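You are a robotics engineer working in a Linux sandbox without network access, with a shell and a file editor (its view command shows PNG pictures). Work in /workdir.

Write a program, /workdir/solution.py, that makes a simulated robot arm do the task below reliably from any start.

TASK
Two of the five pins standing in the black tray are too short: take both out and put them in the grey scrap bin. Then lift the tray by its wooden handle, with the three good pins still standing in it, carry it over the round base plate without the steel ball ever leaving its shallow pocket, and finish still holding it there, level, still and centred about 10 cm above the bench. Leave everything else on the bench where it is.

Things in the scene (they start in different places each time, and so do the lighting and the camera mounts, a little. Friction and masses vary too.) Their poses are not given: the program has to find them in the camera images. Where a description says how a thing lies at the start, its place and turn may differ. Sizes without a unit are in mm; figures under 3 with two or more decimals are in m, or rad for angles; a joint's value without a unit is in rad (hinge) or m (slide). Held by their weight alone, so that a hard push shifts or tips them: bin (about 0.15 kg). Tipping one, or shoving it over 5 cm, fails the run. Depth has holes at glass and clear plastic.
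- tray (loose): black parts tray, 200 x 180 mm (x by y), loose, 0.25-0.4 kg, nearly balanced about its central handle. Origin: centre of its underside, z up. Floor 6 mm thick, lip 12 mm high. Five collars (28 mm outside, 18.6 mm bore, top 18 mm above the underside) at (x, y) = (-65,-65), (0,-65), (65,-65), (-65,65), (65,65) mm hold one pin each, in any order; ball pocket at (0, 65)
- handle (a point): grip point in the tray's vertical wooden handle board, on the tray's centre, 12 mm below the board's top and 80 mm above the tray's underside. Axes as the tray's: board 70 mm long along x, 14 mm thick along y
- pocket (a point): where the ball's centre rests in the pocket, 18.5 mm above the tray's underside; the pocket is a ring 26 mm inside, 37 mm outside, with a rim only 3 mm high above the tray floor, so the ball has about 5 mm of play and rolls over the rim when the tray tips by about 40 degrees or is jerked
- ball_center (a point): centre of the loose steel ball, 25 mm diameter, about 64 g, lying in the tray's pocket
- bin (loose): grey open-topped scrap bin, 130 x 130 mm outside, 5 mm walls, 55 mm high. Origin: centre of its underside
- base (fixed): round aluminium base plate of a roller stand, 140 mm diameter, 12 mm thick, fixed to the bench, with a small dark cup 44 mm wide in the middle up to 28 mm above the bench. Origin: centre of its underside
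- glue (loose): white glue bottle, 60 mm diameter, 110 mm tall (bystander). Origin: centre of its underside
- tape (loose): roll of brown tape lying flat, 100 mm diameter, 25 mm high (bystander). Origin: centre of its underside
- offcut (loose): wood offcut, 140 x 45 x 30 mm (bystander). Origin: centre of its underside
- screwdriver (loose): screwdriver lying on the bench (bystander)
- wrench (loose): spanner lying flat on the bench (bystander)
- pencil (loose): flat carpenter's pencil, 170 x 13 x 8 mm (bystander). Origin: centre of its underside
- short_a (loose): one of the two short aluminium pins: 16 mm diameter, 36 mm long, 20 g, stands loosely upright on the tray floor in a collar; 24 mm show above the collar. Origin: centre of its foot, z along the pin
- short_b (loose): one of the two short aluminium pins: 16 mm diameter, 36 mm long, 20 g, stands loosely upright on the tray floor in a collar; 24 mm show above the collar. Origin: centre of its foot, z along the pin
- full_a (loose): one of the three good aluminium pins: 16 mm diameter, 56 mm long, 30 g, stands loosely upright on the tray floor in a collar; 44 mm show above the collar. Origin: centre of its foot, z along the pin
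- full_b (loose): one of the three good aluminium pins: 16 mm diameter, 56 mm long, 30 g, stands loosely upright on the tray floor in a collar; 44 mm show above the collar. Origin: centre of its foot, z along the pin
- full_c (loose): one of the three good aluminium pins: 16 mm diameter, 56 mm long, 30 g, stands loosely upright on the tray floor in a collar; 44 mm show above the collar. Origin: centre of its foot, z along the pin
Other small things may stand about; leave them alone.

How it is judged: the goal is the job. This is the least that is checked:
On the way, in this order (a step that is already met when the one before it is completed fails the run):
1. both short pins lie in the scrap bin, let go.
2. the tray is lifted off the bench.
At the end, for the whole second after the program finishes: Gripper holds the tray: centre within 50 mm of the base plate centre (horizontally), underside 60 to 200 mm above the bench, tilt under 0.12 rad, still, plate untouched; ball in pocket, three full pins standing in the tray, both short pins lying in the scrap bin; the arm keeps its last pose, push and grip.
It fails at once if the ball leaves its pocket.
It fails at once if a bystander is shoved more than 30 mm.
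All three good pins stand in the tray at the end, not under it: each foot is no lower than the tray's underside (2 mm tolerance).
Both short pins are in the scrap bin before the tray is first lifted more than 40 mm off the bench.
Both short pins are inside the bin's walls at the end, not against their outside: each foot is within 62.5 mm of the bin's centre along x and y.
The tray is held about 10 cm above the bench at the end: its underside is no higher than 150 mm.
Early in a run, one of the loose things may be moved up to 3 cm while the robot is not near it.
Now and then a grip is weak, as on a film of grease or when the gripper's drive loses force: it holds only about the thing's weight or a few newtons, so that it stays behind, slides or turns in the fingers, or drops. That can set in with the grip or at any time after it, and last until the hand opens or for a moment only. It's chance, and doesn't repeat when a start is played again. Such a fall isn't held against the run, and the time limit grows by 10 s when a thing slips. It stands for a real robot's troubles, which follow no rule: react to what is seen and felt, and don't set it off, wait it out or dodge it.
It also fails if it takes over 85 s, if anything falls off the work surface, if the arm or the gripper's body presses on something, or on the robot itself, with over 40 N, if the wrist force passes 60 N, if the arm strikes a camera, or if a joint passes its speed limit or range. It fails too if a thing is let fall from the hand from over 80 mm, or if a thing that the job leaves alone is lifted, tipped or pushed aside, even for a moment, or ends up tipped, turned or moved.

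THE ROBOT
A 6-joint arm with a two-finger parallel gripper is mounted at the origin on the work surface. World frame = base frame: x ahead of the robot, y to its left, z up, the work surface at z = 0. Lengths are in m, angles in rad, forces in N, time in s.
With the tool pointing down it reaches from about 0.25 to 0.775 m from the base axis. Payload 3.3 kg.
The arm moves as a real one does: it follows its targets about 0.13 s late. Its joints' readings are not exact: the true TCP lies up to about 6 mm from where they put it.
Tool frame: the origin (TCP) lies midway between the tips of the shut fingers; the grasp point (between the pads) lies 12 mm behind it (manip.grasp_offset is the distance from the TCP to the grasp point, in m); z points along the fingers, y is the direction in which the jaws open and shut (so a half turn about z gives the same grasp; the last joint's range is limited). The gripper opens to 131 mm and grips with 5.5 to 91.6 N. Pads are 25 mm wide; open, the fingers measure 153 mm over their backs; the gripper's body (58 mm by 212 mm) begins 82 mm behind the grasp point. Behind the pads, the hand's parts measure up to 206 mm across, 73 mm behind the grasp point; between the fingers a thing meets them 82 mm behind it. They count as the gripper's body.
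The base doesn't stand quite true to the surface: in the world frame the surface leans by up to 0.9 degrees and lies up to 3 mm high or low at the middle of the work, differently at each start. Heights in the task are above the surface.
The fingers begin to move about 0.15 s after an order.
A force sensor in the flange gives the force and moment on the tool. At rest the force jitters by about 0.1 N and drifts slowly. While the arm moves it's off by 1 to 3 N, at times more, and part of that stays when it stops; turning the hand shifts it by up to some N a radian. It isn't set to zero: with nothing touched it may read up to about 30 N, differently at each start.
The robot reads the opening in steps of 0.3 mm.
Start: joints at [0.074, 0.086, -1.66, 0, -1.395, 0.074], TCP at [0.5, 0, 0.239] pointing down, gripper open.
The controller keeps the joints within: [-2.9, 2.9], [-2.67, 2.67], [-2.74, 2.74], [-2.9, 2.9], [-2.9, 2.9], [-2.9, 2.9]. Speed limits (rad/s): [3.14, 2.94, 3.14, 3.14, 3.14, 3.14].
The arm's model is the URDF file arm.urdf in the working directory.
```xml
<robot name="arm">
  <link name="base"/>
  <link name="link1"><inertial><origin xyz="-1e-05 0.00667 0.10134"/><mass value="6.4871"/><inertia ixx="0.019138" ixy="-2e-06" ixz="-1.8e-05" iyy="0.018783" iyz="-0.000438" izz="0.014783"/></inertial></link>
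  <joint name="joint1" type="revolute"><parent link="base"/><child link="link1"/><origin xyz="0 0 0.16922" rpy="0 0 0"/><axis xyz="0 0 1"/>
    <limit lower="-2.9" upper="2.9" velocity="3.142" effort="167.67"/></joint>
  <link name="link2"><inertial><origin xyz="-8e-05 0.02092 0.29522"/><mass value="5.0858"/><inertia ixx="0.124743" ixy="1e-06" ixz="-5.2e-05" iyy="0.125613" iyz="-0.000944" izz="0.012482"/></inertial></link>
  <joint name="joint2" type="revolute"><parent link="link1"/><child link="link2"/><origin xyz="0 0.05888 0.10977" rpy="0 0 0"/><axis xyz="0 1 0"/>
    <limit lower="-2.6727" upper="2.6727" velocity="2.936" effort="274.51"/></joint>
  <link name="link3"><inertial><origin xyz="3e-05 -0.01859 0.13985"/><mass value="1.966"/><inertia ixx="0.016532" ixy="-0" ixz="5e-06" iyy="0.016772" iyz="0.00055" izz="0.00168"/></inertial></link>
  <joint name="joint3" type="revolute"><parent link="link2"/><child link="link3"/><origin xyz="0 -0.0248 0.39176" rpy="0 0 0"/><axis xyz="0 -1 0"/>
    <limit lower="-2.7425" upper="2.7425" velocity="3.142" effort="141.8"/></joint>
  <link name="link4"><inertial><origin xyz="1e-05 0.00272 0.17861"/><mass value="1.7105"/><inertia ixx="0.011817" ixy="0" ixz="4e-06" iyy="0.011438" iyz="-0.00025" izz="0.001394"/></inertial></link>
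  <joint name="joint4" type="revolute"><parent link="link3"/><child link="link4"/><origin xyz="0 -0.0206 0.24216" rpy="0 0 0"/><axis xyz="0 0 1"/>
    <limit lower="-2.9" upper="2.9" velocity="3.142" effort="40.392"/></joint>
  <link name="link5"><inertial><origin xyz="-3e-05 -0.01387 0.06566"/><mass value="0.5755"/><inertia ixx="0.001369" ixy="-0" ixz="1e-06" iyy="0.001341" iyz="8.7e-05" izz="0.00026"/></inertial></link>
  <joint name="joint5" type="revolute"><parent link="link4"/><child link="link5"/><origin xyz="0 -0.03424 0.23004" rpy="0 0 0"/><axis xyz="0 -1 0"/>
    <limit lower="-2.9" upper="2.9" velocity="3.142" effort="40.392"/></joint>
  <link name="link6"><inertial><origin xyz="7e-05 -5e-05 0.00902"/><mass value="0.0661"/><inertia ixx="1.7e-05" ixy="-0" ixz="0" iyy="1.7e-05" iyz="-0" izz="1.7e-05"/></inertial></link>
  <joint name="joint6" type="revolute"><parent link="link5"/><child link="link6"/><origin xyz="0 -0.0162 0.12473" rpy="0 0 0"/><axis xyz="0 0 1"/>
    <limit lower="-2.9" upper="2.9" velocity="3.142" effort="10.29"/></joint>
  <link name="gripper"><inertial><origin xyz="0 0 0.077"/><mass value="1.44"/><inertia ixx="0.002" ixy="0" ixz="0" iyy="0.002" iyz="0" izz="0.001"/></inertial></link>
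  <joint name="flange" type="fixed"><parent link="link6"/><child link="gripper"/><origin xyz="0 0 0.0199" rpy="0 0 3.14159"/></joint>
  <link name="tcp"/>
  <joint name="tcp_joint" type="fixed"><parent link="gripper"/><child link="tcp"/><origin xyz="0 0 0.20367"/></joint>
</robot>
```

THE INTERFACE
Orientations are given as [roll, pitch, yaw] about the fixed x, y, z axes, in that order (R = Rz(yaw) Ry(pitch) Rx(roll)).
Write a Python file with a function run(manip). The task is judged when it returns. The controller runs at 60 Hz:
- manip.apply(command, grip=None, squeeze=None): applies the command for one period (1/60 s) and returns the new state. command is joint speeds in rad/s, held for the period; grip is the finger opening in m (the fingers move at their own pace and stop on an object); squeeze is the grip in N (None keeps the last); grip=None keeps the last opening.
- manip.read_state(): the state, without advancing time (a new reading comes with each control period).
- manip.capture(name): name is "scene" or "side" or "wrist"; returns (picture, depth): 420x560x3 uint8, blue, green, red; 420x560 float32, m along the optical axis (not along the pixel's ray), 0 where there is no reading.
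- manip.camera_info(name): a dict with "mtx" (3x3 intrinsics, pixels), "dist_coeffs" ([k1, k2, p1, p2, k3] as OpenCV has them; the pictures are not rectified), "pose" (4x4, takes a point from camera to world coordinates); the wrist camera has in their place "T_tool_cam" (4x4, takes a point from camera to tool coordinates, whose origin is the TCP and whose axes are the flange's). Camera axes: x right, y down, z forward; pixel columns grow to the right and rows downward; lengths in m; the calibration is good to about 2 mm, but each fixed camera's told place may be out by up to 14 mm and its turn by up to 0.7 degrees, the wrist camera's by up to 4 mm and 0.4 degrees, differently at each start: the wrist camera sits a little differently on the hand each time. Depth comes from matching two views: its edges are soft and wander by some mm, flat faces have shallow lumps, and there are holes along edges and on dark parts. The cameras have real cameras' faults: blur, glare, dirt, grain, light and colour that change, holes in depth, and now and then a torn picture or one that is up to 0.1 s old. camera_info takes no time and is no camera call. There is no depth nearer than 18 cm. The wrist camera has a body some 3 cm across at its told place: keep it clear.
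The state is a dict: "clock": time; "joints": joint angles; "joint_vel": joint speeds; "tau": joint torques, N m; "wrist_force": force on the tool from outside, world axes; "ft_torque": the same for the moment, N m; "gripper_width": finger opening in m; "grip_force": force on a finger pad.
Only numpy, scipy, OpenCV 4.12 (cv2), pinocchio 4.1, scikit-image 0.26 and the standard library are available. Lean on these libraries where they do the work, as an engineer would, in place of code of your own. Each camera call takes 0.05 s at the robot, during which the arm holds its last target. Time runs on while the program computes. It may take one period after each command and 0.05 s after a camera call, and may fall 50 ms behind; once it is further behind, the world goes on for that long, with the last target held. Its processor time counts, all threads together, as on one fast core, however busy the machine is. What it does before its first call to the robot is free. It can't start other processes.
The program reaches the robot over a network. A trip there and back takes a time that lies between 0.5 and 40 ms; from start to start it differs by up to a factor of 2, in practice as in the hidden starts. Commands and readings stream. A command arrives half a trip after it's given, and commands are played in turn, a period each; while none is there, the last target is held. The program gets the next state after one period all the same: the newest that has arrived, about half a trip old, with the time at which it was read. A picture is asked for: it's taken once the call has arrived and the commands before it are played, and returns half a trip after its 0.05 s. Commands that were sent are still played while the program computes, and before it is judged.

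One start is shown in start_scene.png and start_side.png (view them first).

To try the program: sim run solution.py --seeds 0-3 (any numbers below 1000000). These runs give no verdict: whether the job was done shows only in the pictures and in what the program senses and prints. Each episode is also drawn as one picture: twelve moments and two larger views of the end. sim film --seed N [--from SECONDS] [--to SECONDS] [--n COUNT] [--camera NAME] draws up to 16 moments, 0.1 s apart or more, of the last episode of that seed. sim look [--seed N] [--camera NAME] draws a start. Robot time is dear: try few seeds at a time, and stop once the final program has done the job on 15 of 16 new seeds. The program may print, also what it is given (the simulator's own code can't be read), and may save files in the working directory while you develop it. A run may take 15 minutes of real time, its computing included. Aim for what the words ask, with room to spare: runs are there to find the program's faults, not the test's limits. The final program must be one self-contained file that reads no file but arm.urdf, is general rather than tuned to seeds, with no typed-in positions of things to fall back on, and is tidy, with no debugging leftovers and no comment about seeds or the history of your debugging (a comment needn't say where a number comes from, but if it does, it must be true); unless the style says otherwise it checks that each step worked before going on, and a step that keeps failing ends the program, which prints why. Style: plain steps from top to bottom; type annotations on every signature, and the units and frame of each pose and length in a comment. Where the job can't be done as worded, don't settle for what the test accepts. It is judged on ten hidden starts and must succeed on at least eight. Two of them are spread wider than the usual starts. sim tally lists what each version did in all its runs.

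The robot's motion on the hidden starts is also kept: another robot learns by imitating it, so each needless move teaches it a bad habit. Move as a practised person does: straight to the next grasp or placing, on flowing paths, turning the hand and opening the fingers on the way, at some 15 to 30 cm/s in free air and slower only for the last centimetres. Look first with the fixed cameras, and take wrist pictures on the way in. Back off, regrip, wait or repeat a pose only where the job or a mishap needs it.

View /workdir/start_scene.png

View /workdir/start_side.png

```bash
cd /workdir; ls -la; sim --help; sim run --help; sim look --help; nproc; python3 -V
```

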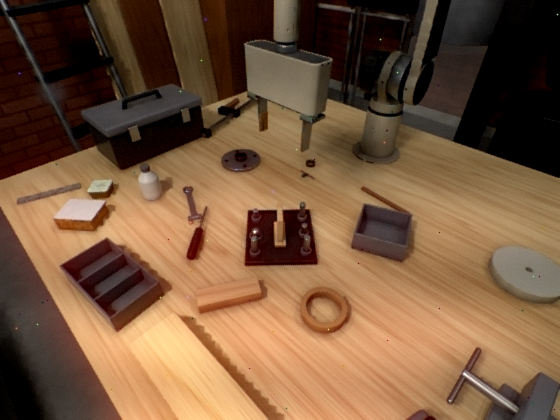

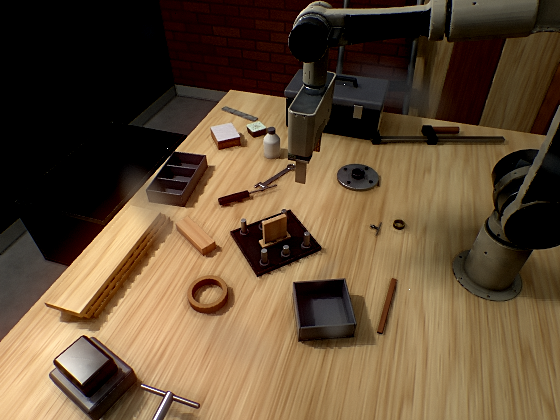

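```text
total 656
drwxr-xr-x  3 agent agent   4096 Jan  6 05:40 .
drwxr-xr-x 23 root  root    4096 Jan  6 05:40 ..
-rw-r--r--  1 agent agent   3051 Jan  1  1970 arm.urdf
drwxr-xr-x  2 agent agent   4096 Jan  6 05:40 pics
-rw-r--r--  1 agent agent 336456 Jan  1  1970 start_scene.png
-rw-r--r--  1 agent agent 313192 Jan  1  1970 start_side.png
usage: sim [-h] {run,look,film,tally} ...

positional arguments:
  {run,look,film,tally}

options:
  -h, --help            show this help message and exit
usage: sim run [-h] [--seeds SEEDS] [--film] program

positional arguments:
  program

options:
  -h, --help     show this help message and exit
  --seeds SEEDS
  --film
usage: sim look [-h] [--seed SEED] [--camera CAMERA]

options:
  -h, --help       show this help message and exit
  --seed SEED
  --camera CAMERA
4
Python 3.13.15
```

```bash
cd /workdir; mkdir -p data; cat > cap.py <<'E'
import pickle, numpy as np, time, os
def run(manip):
    out={}
    for n in ("scene","side","wrist"):
        out[n]=dict(info=manip.camera_info(n),shots=[manip.capture(n) for _ in range(2)])
    out['state']=manip.read_state(); out['go']=manip.grasp_offset
    k=len(os.listdir('data'))
    pickle.dump(out,open(f'data/s{k}.pkl','wb'))
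    print(k,out['state'],[out[n]['info'] for n in ("scene","side","wrist")] if k==0 else '', [a for a in dir(manip) if a[0]!='_'])
E
sim run cap.py --seeds 0; ls data pics
```

```text
seed 0: ran (1.69 s)
  peaks (forces smoothed over 0.04 s; joint_speed as a share of its limit): {'wrist_N': 0.01, 'joint_speed': 0.0}
  printed:
    0 {'clock': 0.3833, 'joints': array([ 7.40016868e-02,  8.64942397e-02, -1.66079463e+00,  1.17390809e-04,
           -1.39520379e+00,  7.39998019e-02]), 'joint_vel': array([-0.00149756, -0.00121772,  0.0020367 , -0.00014162, -0.00117725,
           -0.00051766]), 'tau': array([-1.94443536e-01, -2.21904278e+01,  1.91445494e+01, -9.99471650e-01,
            1.86329050e-02,  6.67722534e-03]), 'wrist_force': array([ 2.78848924,  4.80871343, -8.34542256]), 'ft_torque': array([ 0.08844401, -0.06154871, -0.00251979]), 'grip_force': 0.0, 'gripper_width': 0.13108899999999998} [{'mtx': array([[334.03125,   0.     , 273.6725 ],
           [  0.     , 333.69875, 208.49375],
           [  0.     ,   0.     ,   1.     ]]), 'dist_coeffs': array([0., 0., 0., 0., 0.]), 'pose': array([[-0.7046875 ,  0.45999673, -0.54020231,  1.04354732],
           [ 0.70924987,  0.47761452, -0.51850649,  0.47875938],
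           [ 0.01949718, -0.74852346, -0.66282161,  0.66261131],
           [ 0.        ,  0.        ,  0.        ,  1.        ]])}, {'mtx': array([[403.71916667,   0.        , 279.5       ],
           [  0.        , 403.71916667, 209.5       ],
           [  0.        ,   0.        ,   1.        ]]), 'dist_coeffs': array([-0.,  0.,  0.,  0.,  0.]), 'pose': array([[-0.94153389, -0.23339194,  0.24298589,  0.2937693 ],
           [-0.33691526,  0.6552824 , -0.6760866 ,  0.80911872],
           [-0.00143121, -0.7184241 , -0.69560389,  0.87549453],
           [ 0.        ,  0.        ,  0.        ,  1.        ]])}, {'mtx': array([[377.60333333,   0.        , 279.5       ],
           [  0.        , 378.95666667, 209.5       ],
           [  0.        ,   0.        ,   1.        ]]), 'dist_coeffs': array([-0.06536,  0.06   ,  0.     ,  0.     ,  0.     ]), 'T_tool_cam': array([[ 6.29762856e-04, -9.68703961e-01, -2.48218127e-01,
             7.41846175e-02],
           [ 9.99999781e-01,  6.60886863e-04, -4.20638264e-05,
             1.28501909e-02],
           [ 2.04791495e-04, -2.48218046e-01,  9.68704165e-01,
            -1.83416290e-01],
           [ 0.00000000e+00,  0.00000000e+00,  0.00000000e+00,
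             1.00000000e+00]])}] ['Unreachable', 'apply', 'camera_info', 'capture', 'grasp_offset', 'read_state']
1 run
data:
s0.pkl

pics:
```

```bash
cd /workdir; sim run cap.py --seeds 1-7 | grep -v peaks | cut -c1-80 | grep -E "seed|clock"; ls data pics; cat > v.py <<'E'
import pickle,sys,cv2,numpy as np
rows=[]
for k in sys.argv[1:]:
    d=pickle.load(open(f'data/s{k}.pkl','rb'))
    r1=[];r2=[]
    for n in ("scene","side","wrist"):
        im,dp=d[n]['shots'][0]
        r1.append(im); v=cv2.applyColorMap(np.clip((dp-(0.2 if n=='wrist' else .6))/(0.3 if n=='wrist' else .9)*255,0,255).astype('u1'),cv2.COLORMAP_TURBO); v[dp==0]=0; r2.append(v)
    rows.append(np.hstack(r1))
    if len(sys.argv)<3: rows.append(np.hstack(r2))
cv2.imwrite('v.png',np.vstack(rows))
E
python3 v.py 0; cp v.png v0.png; python3 v.py 1 2 3 4; cp v.png v1.png; python3 v.py 5 6 7
```

View /workdir/v0.png

View /workdir/v1.png

View /workdir/v.png

```text
seed 1: ran (1.67 s)
    4 {'clock': 0.375, 'joints': array([ 7.40036028e-02,  8.64862059e-02, -1.660
seed 2: ran (1.68 s)
    3 {'clock': 0.375, 'joints': array([ 7.40067979e-02,  8.64942870e-02, -1.660
seed 3: ran (1.72 s)
    1 {'clock': 0.4167, 'joints': array([ 7.40018896e-02,  8.64992856e-02, -1.66
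seed 4: ran (1.72 s)
    2 {'clock': 0.4167, 'joints': array([ 7.40001358e-02,  8.64886414e-02, -1.66
seed 5: ran (1.72 s)
    5 {'clock': 0.4167, 'joints': array([ 7.40052052e-02,  8.64966175e-02, -1.66
seed 6: ran (1.73 s)
    6 {'clock': 0.425, 'joints': array([ 7.40024439e-02,  8.64872199e-02, -1.660
seed 7: ran (1.68 s)
    7 {'clock': 0.375, 'joints': array([ 7.40068846e-02,  8.64965542e-02, -1.660
data:
s0.pkl
s1.pkl
s2.pkl
s3.pkl
s4.pkl
s5.pkl
s6.pkl
s7.pkl

pics:
```

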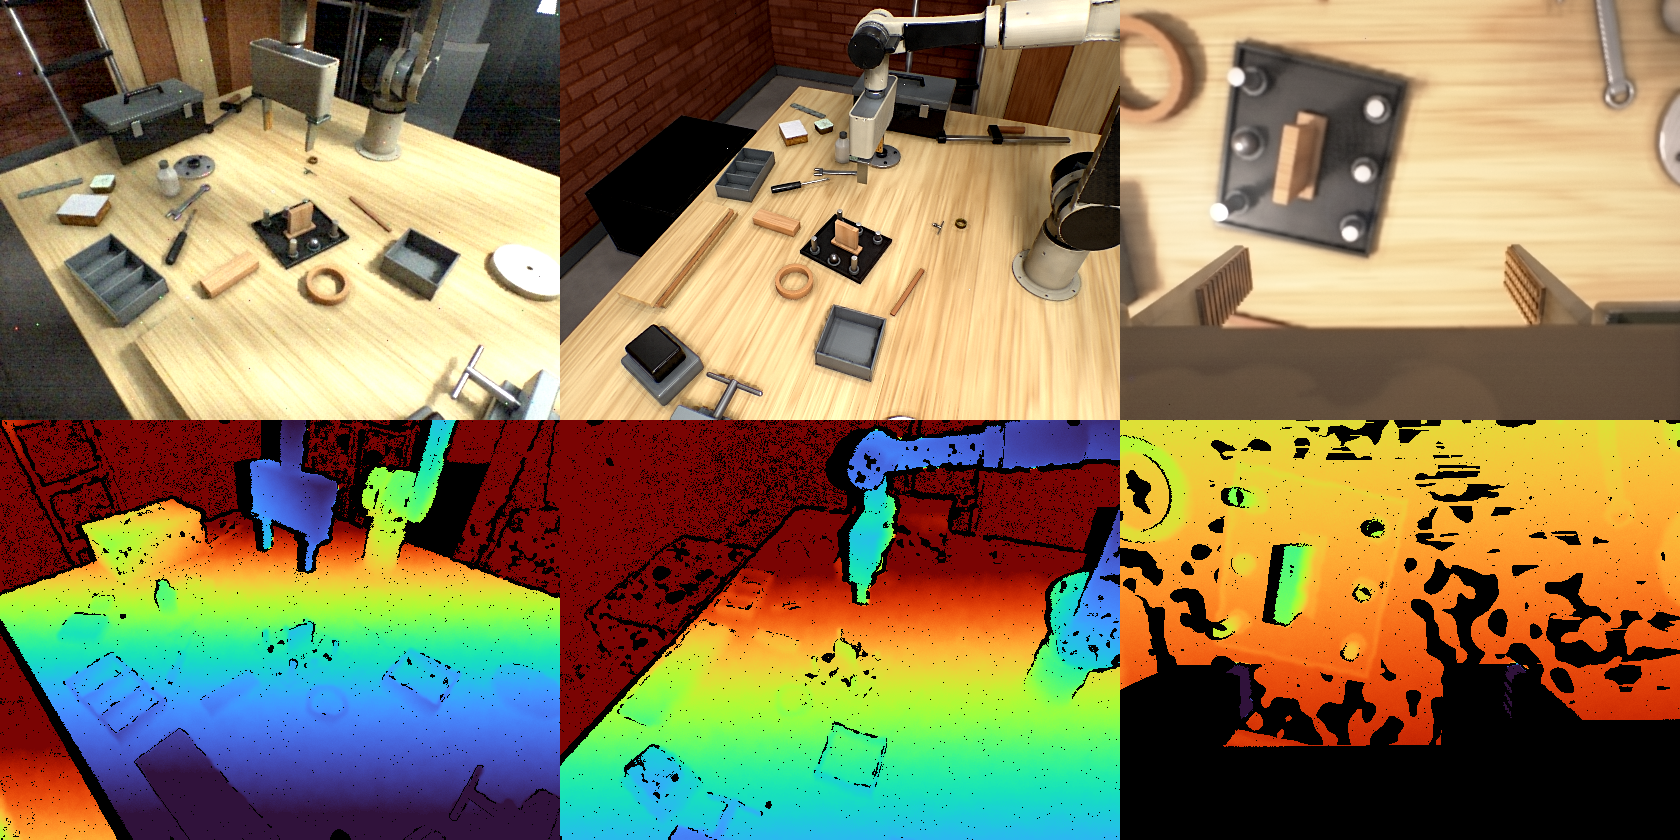

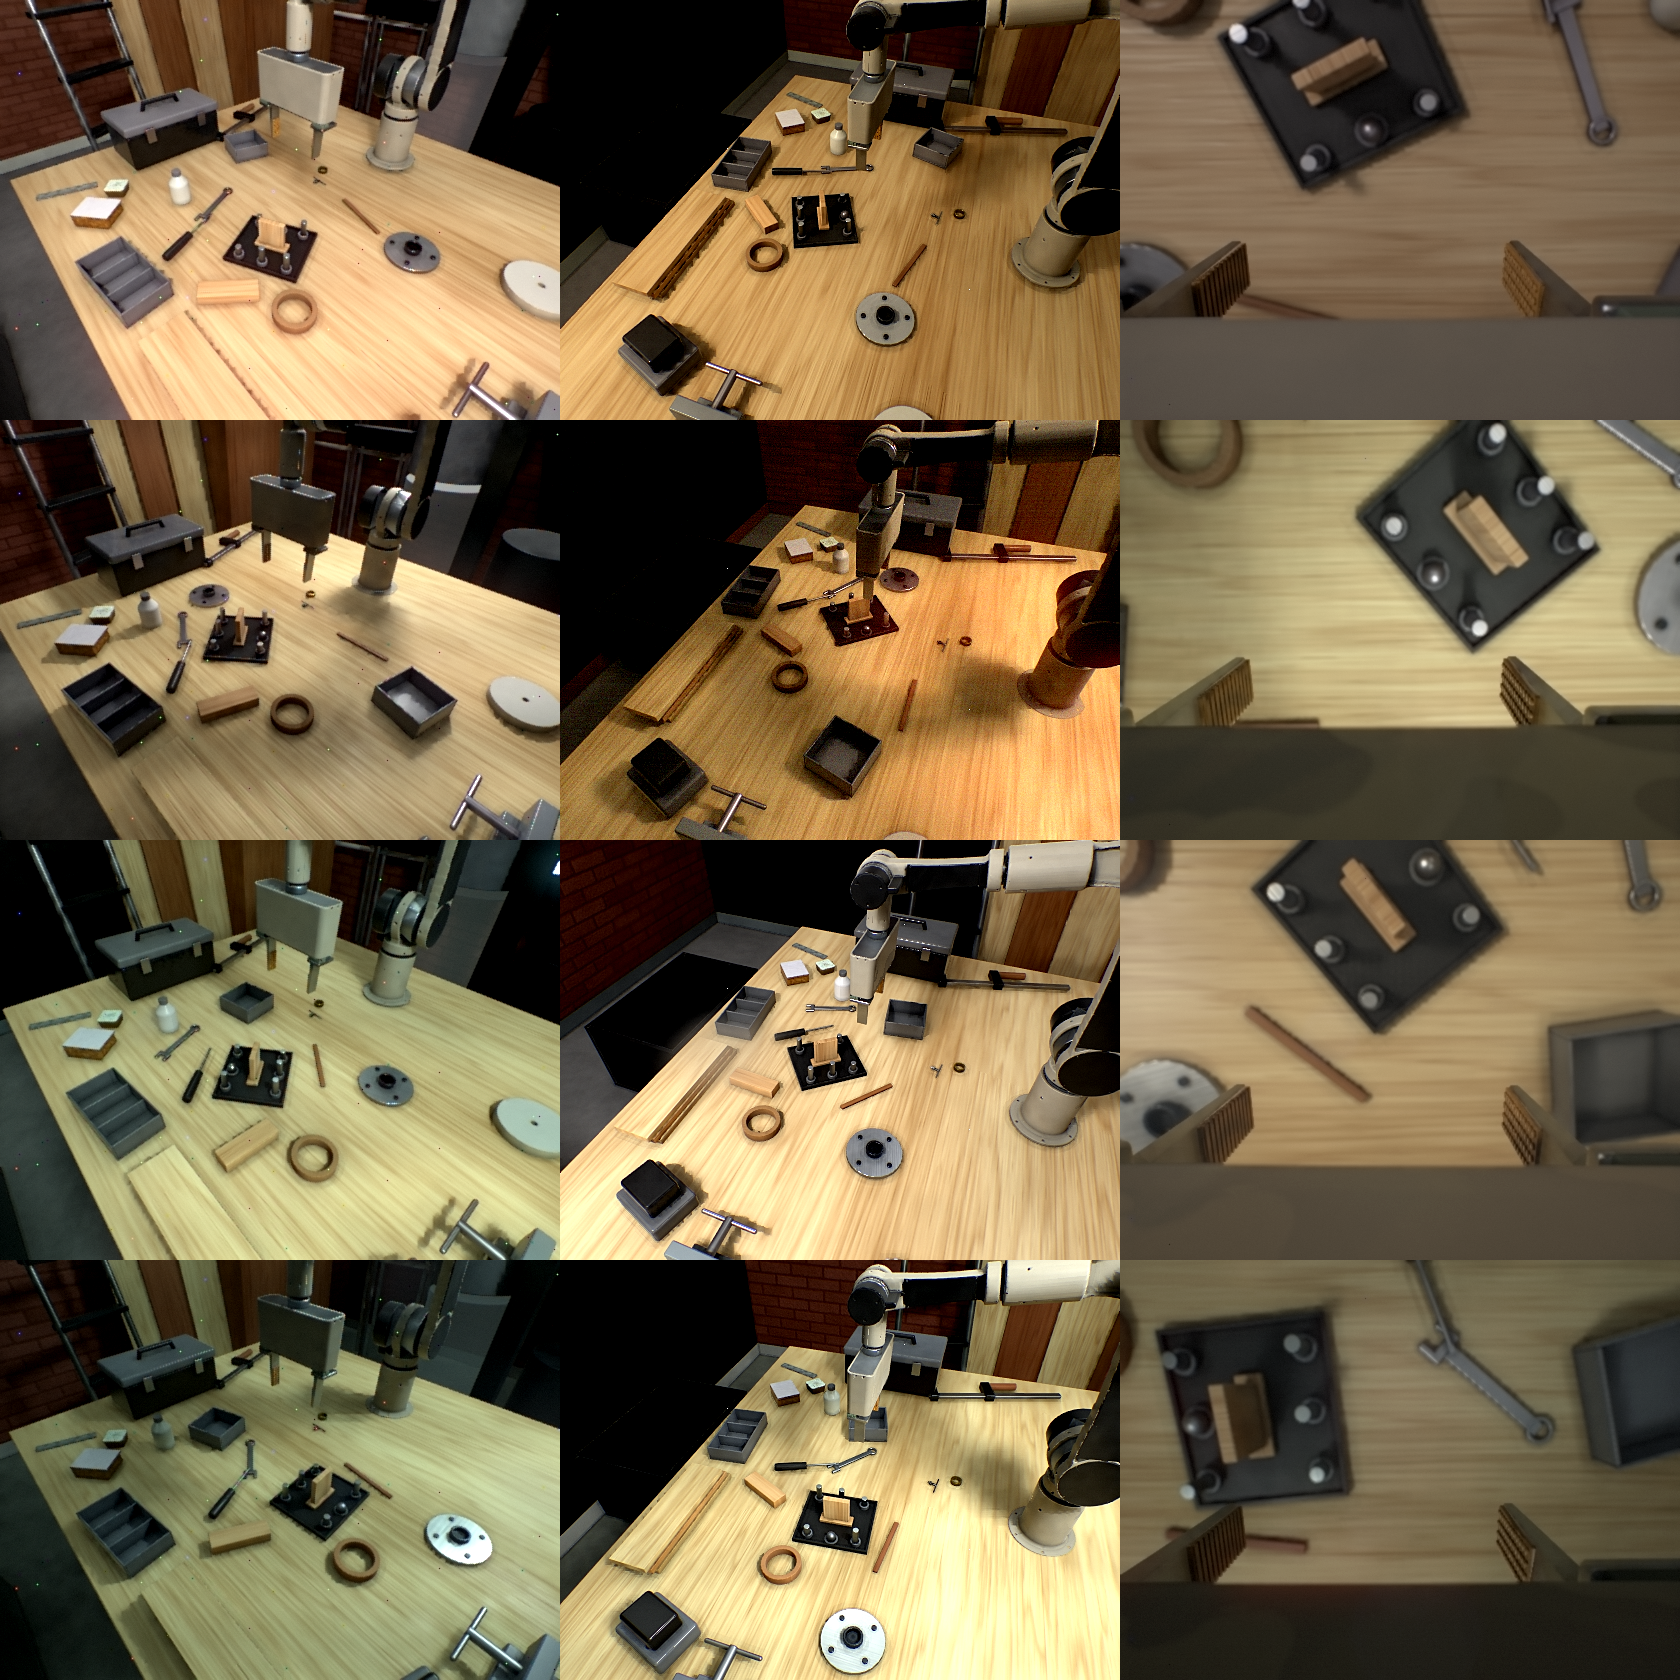

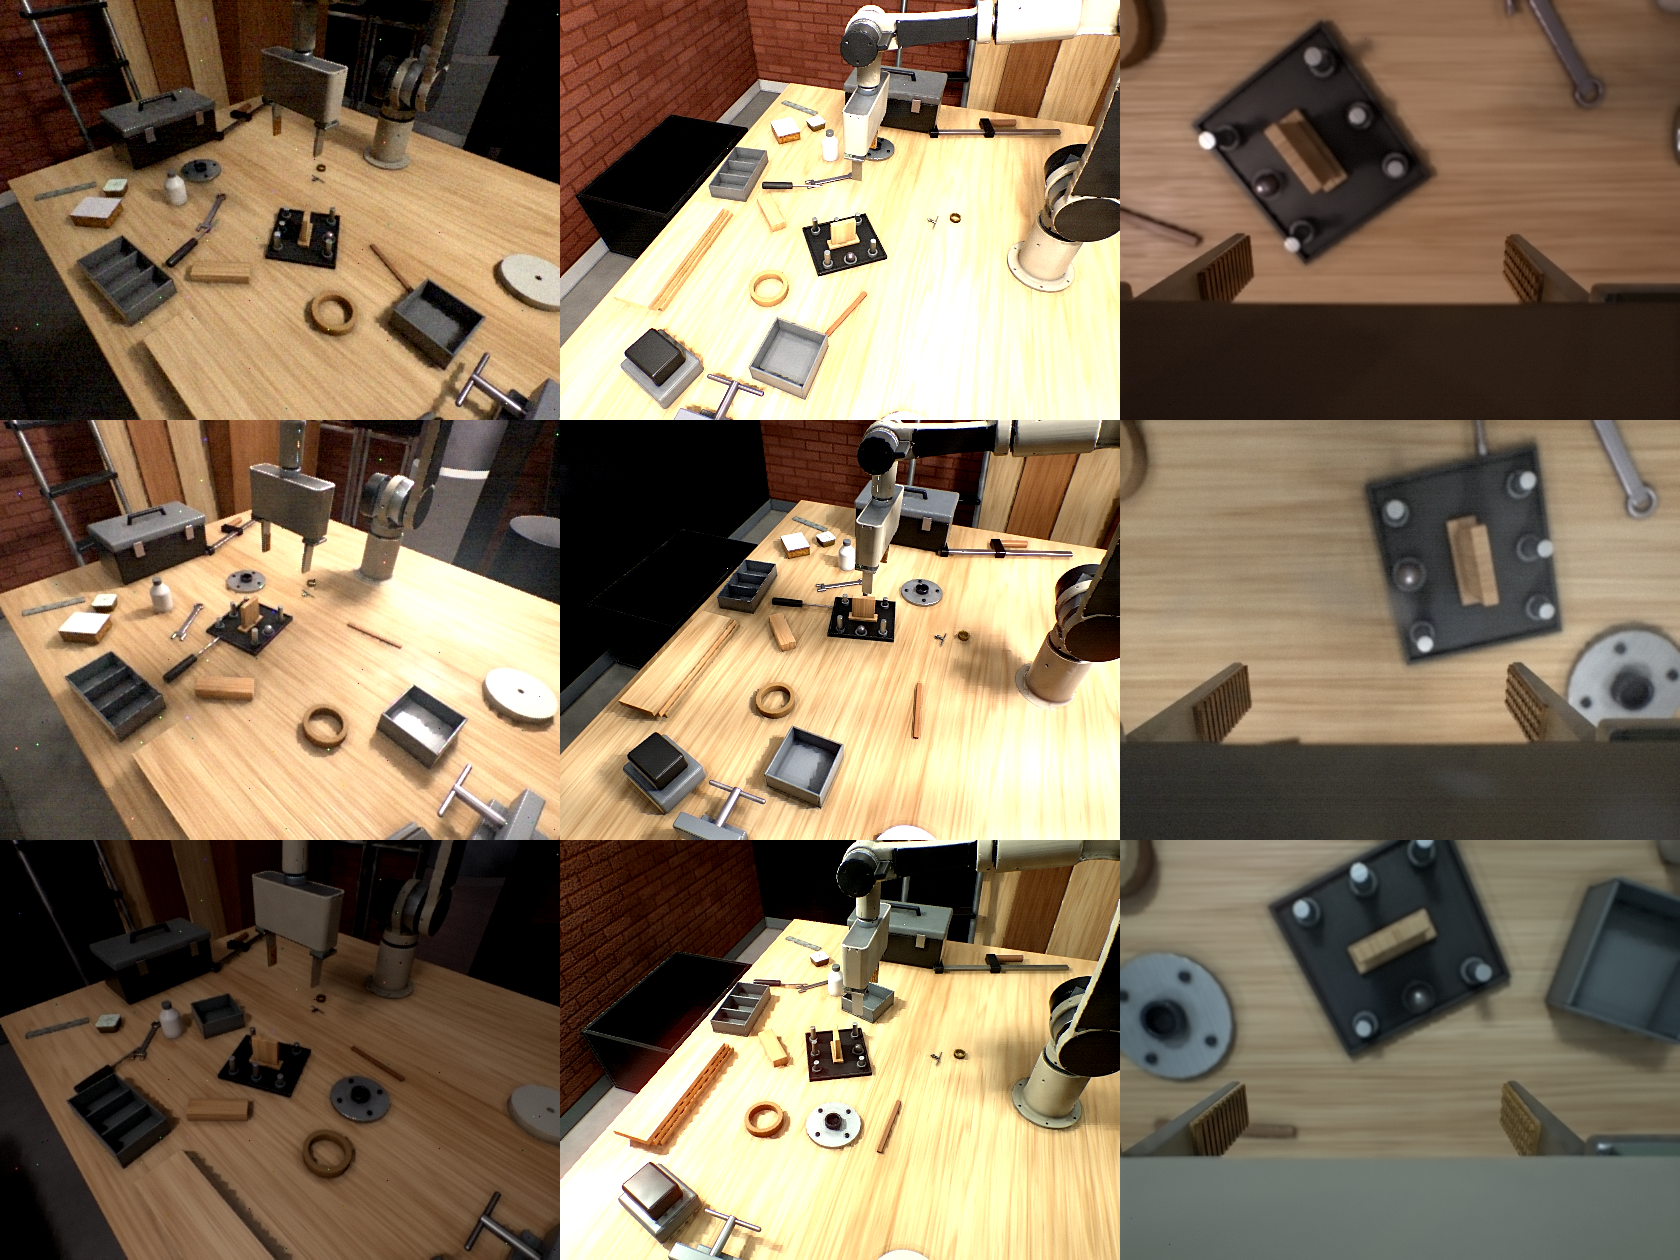

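```bash
cd /workdir; cat > h.py <<'E'
import pickle,sys,cv2,numpy as np,pinocchio as pin
m=pin.buildModelFromUrdf('arm.urdf');da=m.createData();fid=m.getFrameId('tcp')
def fk(q):
    pin.framesForwardKinematics(m,da,q);return da.oMf[fid].homogeneous.copy()
def cloud(dp,info,T):
    u,v=np.meshgrid(np.arange(560.),np.arange(420.))
    r=cv2.undistortPoints(np.stack([u,v],-1).reshape(-1,1,2),info['mtx'],info['dist_coeffs']).reshape(420,560,2)
    P=np.dstack([r*dp[...,None],dp]);return P@T[:3,:3].T+T[:3,3]
rows=[]
for k in sys.argv[1:]:
    d=pickle.load(open(f'data/s{k}.pkl','rb'));r=[]
    for n in ("scene","side","wrist"):
        im,dp=d[n]['shots'][0];info=d[n]['info']
        T=info['pose'] if n!='wrist' else fk(d['state']['joints'])@info['T_tool_cam']
        P=cloud(dp,info,T)
        ok=(dp>0)&(abs(P[...,2])<.04)&(P[...,0]>.2)&(P[...,0]<.85)&(abs(P[...,1])<.5)
        Q=P[ok];A=np.c_[Q[:,:2]-[.5,0],np.ones(len(Q))];s=np.ones(len(Q),bool)
        for t in (.02,.01,.005,.004,.003):
            c=np.linalg.lstsq(A[s],Q[s,2],rcond=None)[0];e=Q[:,2]-A@c;s=abs(e)<t
        print(k,n,c.round(4),e[s].std().round(4),s.mean().round(2))
        H=P[...,2]-((P[...,0]-.5)*c[0]+P[...,1]*c[1]+c[2])
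        v=cv2.applyColorMap(np.clip((H+.01)/.08*255,0,255).astype('u1'),cv2.COLORMAP_TURBO);v[dp==0]=0;r.append(v)
    rows.append(np.hstack(r))
print(fk(d['state']['joints']).round(3),d['go'])
cv2.imwrite('v.png',np.vstack(rows))
E
python3 h.py 0 2 5 7
```

View /workdir/v.png

```text
0 scene [-0.0062  0.0167  0.0124] 0.0015 0.74
0 side [-0.0097  0.0127 -0.0122] 0.0016 0.6
0 wrist [-0.0111  0.0176  0.0011] 0.001 0.73
2 scene [-0.0155 -0.0037  0.0131] 0.0015 0.73
2 side [-0.0146  0.0017 -0.0024] 0.0016 0.62
2 wrist [-0.0174 -0.0005 -0.0014] 0.001 0.74
5 scene [-0.0058  0.0089  0.0079] 0.0015 0.71
5 side [ 0.0024  0.0188 -0.0086] 0.0016 0.6
5 wrist [-0.0091  0.0151 -0.0061] 0.0009 0.79
7 scene [0.0007 0.015  0.0067] 0.0015 0.75
7 side [0.0067 0.0133 0.001 ] 0.0016 0.62
7 wrist [-0.0013  0.0109 -0.0037] 0.0012 0.63
[[ 1.    -0.    -0.001  0.5  ]
 [-0.    -1.     0.     0.   ]
 [-0.001 -0.    -1.     0.238]
 [ 0.     0.     0.     1.   ]] 0.0115
```

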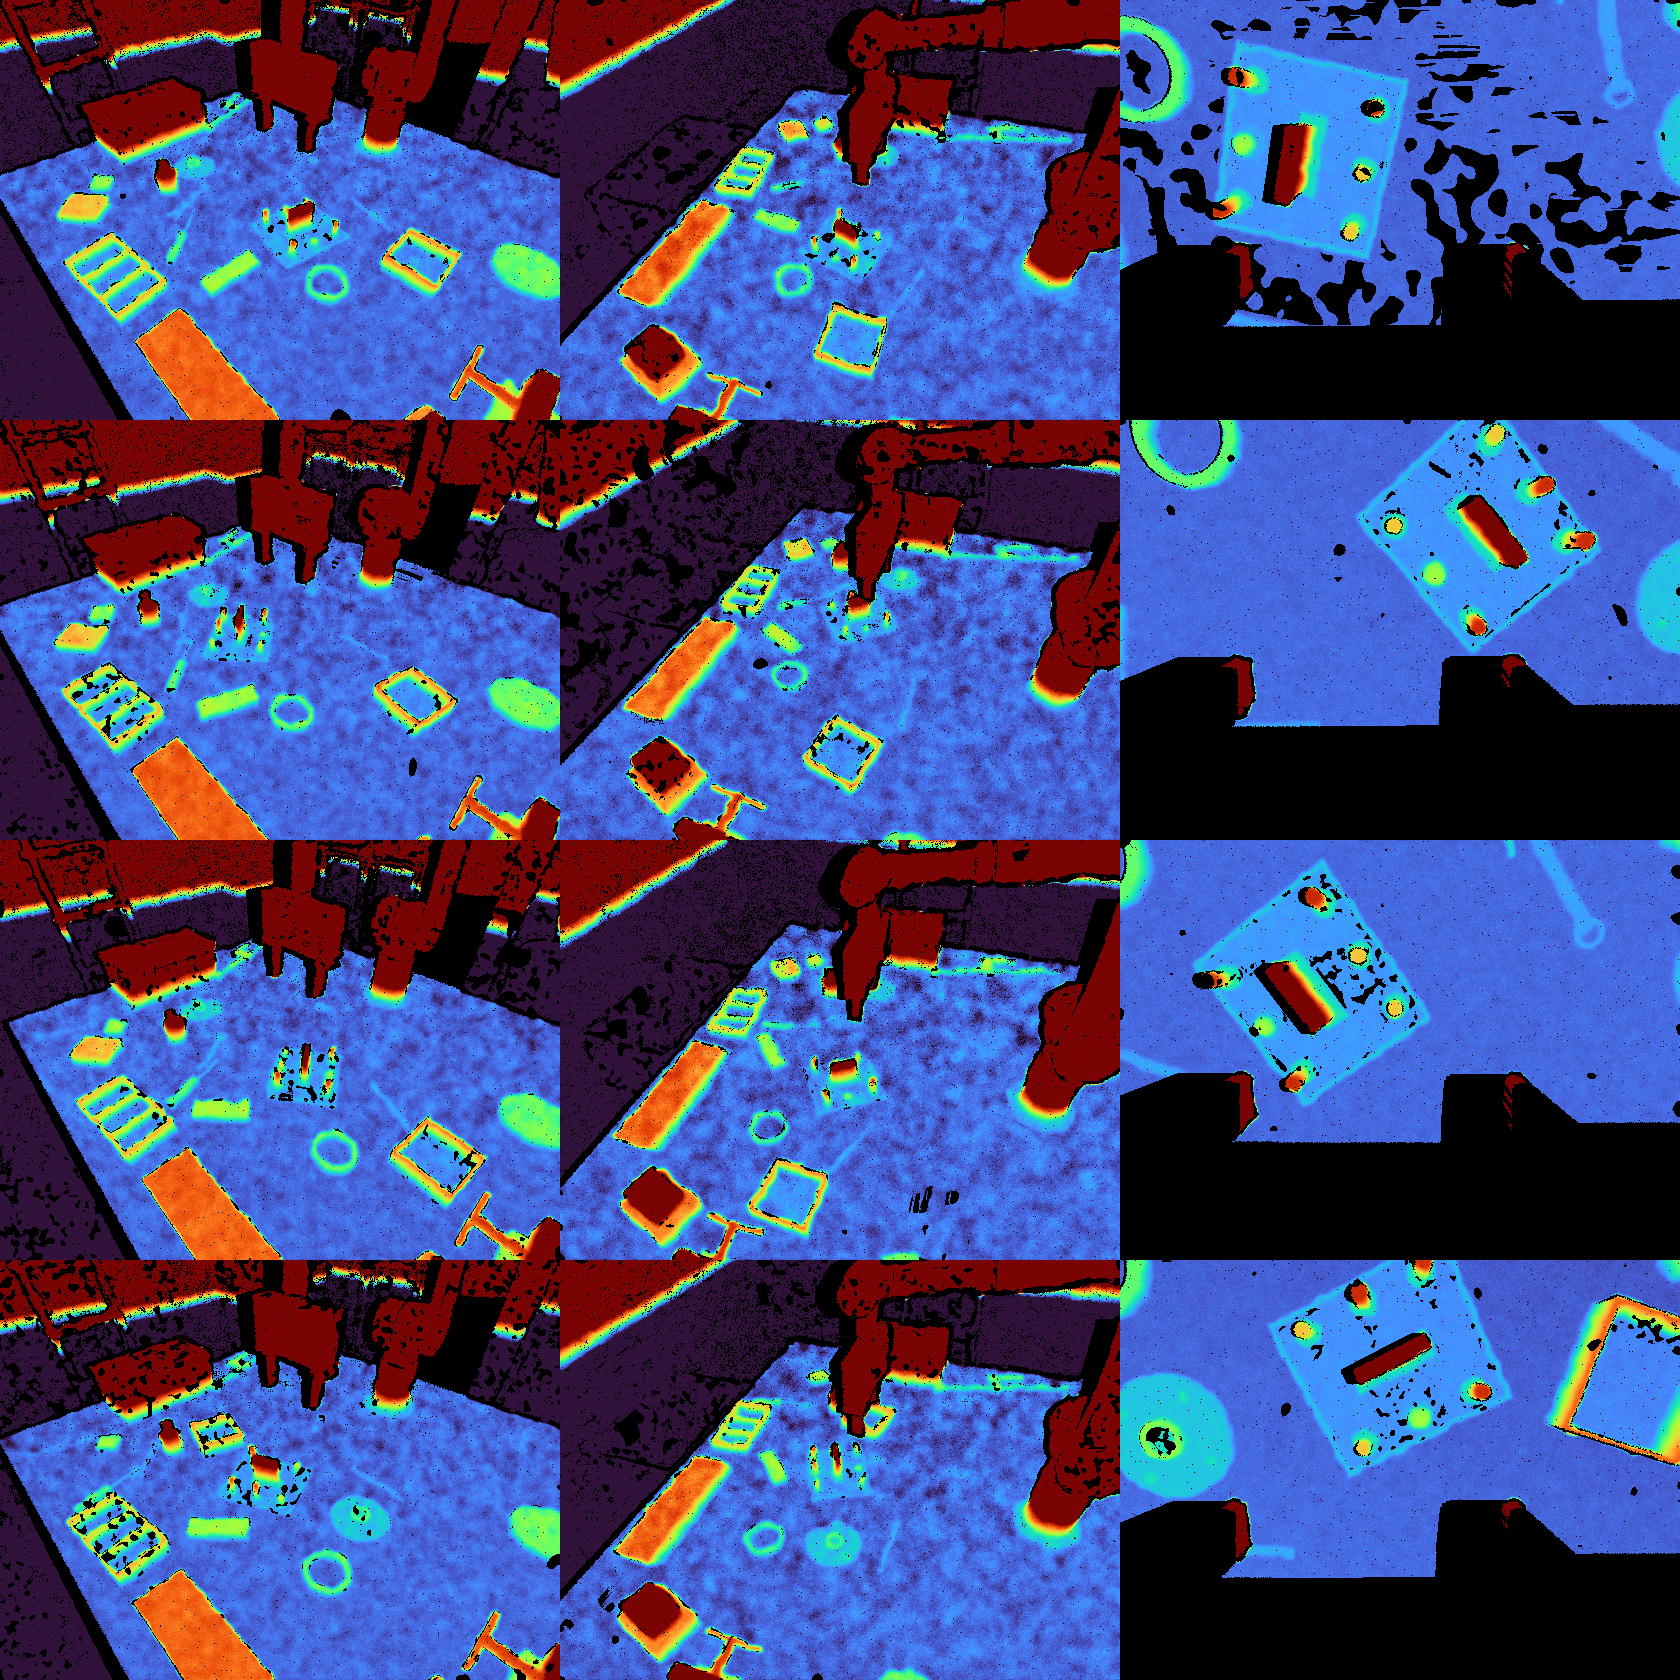

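```bash
cd /workdir; cat > p1.py <<'E'
import pickle,sys,cv2,numpy as np,time
from scipy.spatial.transform import Rotation as Rot
import pinocchio as pin
m=pin.buildModelFromUrdf('arm.urdf');da=m.createData();fid=m.getFrameId('tcp')
def fk(q):
    pin.framesForwardKinematics(m,da,q);return da.oMf[fid].homogeneous.copy()
def cloud(dp,info,T):
    u,v=np.meshgrid(np.arange(560.),np.arange(420.))
    r=cv2.undistortPoints(np.stack([u,v],-1).reshape(-1,1,2),info['mtx'],info['dist_coeffs']).reshape(420,560,2)
    P=np.dstack([r*dp[...,None],dp])[dp>0]@T[:3,:3].T+T[:3,3]
    Q=P[::17];Q=Q[(abs(Q[:,2])<.04)&(np.hypot(Q[:,0],Q[:,1])<.85)&(Q[:,0]>.1)]
    A=np.c_[Q[:,:2],np.ones(len(Q))];s=np.ones(len(Q),bool)
    for t in (.02,.01,.005,.004,.003,.003):
        c=np.linalg.lstsq(A[s],Q[s,2],rcond=None)[0];e=Q[:,2]-A@c;s=abs(e)<t
    R=Rot.from_rotvec([-c[1],c[0],0]).as_matrix();C=T[:3,3]
    h=C[2]-c@[C[0],C[1],1]
    return (P-C)@R.T+[C[0],C[1],h]
def raster(P,cell=.004):
    ij=np.round((P[:,:2]-[.1,-.6])/cell).astype(int);n=(int(.8/cell),int(1.2/cell))
    ok=(ij>=0).all(1)&(ij<n).all(1)&(P[:,2]<.17)
    H=np.full(n,-1,'f4');np.maximum.at(H,tuple(ij[ok].T),P[ok,2]);return H
def col(H):
    v=cv2.applyColorMap(np.clip((H+.01)/.11*255,0,255).astype('u1'),cv2.COLORMAP_TURBO);v[H<-.5]=0;return cv2.resize(v[::-1,::-1],None,fx=2,fy=2,interpolation=0)
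if __name__=='__main__':
  rows=[]
  for k in sys.argv[1:]:
    d=pickle.load(open(f'data/s{k}.pkl','rb'));r=[]
    print(d['wrist']['info']['T_tool_cam'][:3,3],Rot.from_matrix(d['wrist']['info']['T_tool_cam'][:3,:3]).as_euler('xyz',True))
    for n in ("scene","side","wrist"):
        im,dp=d[n]['shots'][0];info=d[n]['info']
        T=info['pose'] if n!='wrist' else fk(d['state']['joints'])@info['T_tool_cam']
        r.append(col(raster(cloud(dp,info,T))))
    rows.append(np.hstack(r))
  cv2.imwrite('v.png',np.vstack(rows))
E
python3 p1.py 0 2 5 7; python3 - <<'E'
import pickle,cv2,numpy as np
r=[]
for k in range(8):
    d=pickle.load(open(f'/workdir/data/s{k}.pkl','rb'));r.append(cv2.resize(d['wrist']['shots'][0][0][215:335,40:460],None,fx=2,fy=2,interpolation=cv2.INTER_CUBIC))
    print(d['wrist']['info']['T_tool_cam'][:3,3],d['wrist']['info']['mtx'].ravel()[[0,2,4,5]])
cv2.imwrite('/workdir/v0.png',np.vstack([np.hstack(r[i:i+2]) for i in (0,2,4,6)]))
E
```

View /workdir/v.png

View /workdir/v0.png

```text
[ 0.07418462  0.01285019 -0.18341629] [-1.43720907e+01 -1.17336884e-02  8.99639172e+01]
[ 0.07418471  0.01284818 -0.18341572] [-1.43720907e+01 -1.17336884e-02  8.99639172e+01]
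[ 0.07418447  0.01285137 -0.18341682] [-1.43720907e+01 -1.17336884e-02  8.99639172e+01]
[ 0.07418522  0.01284733 -0.1834145 ] [-1.43720907e+01 -1.17336884e-02  8.99639172e+01]
[ 0.07418462  0.01285019 -0.18341629] [377.60333333 279.5        378.95666667 209.5       ]
[ 0.07418484  0.01285048 -0.18341587] [377.60333333 279.5        378.95666667 209.5       ]
[ 0.07418471  0.01284818 -0.18341572] [377.60333333 279.5        378.95666667 209.5       ]
[ 0.07418448  0.0128506  -0.18341665] [377.60333333 279.5        378.95666667 209.5       ]
[ 0.07418472  0.01284917 -0.18341588] [377.60333333 279.5        378.95666667 209.5       ]
[ 0.07418447  0.01285137 -0.18341682] [377.60333333 279.5        378.95666667 209.5       ]
[ 0.07418483  0.01284946 -0.1834157 ] [377.60333333 279.5        378.95666667 209.5       ]
[ 0.07418522  0.01284733 -0.1834145 ] [377.60333333 279.5        378.95666667 209.5       ]
```

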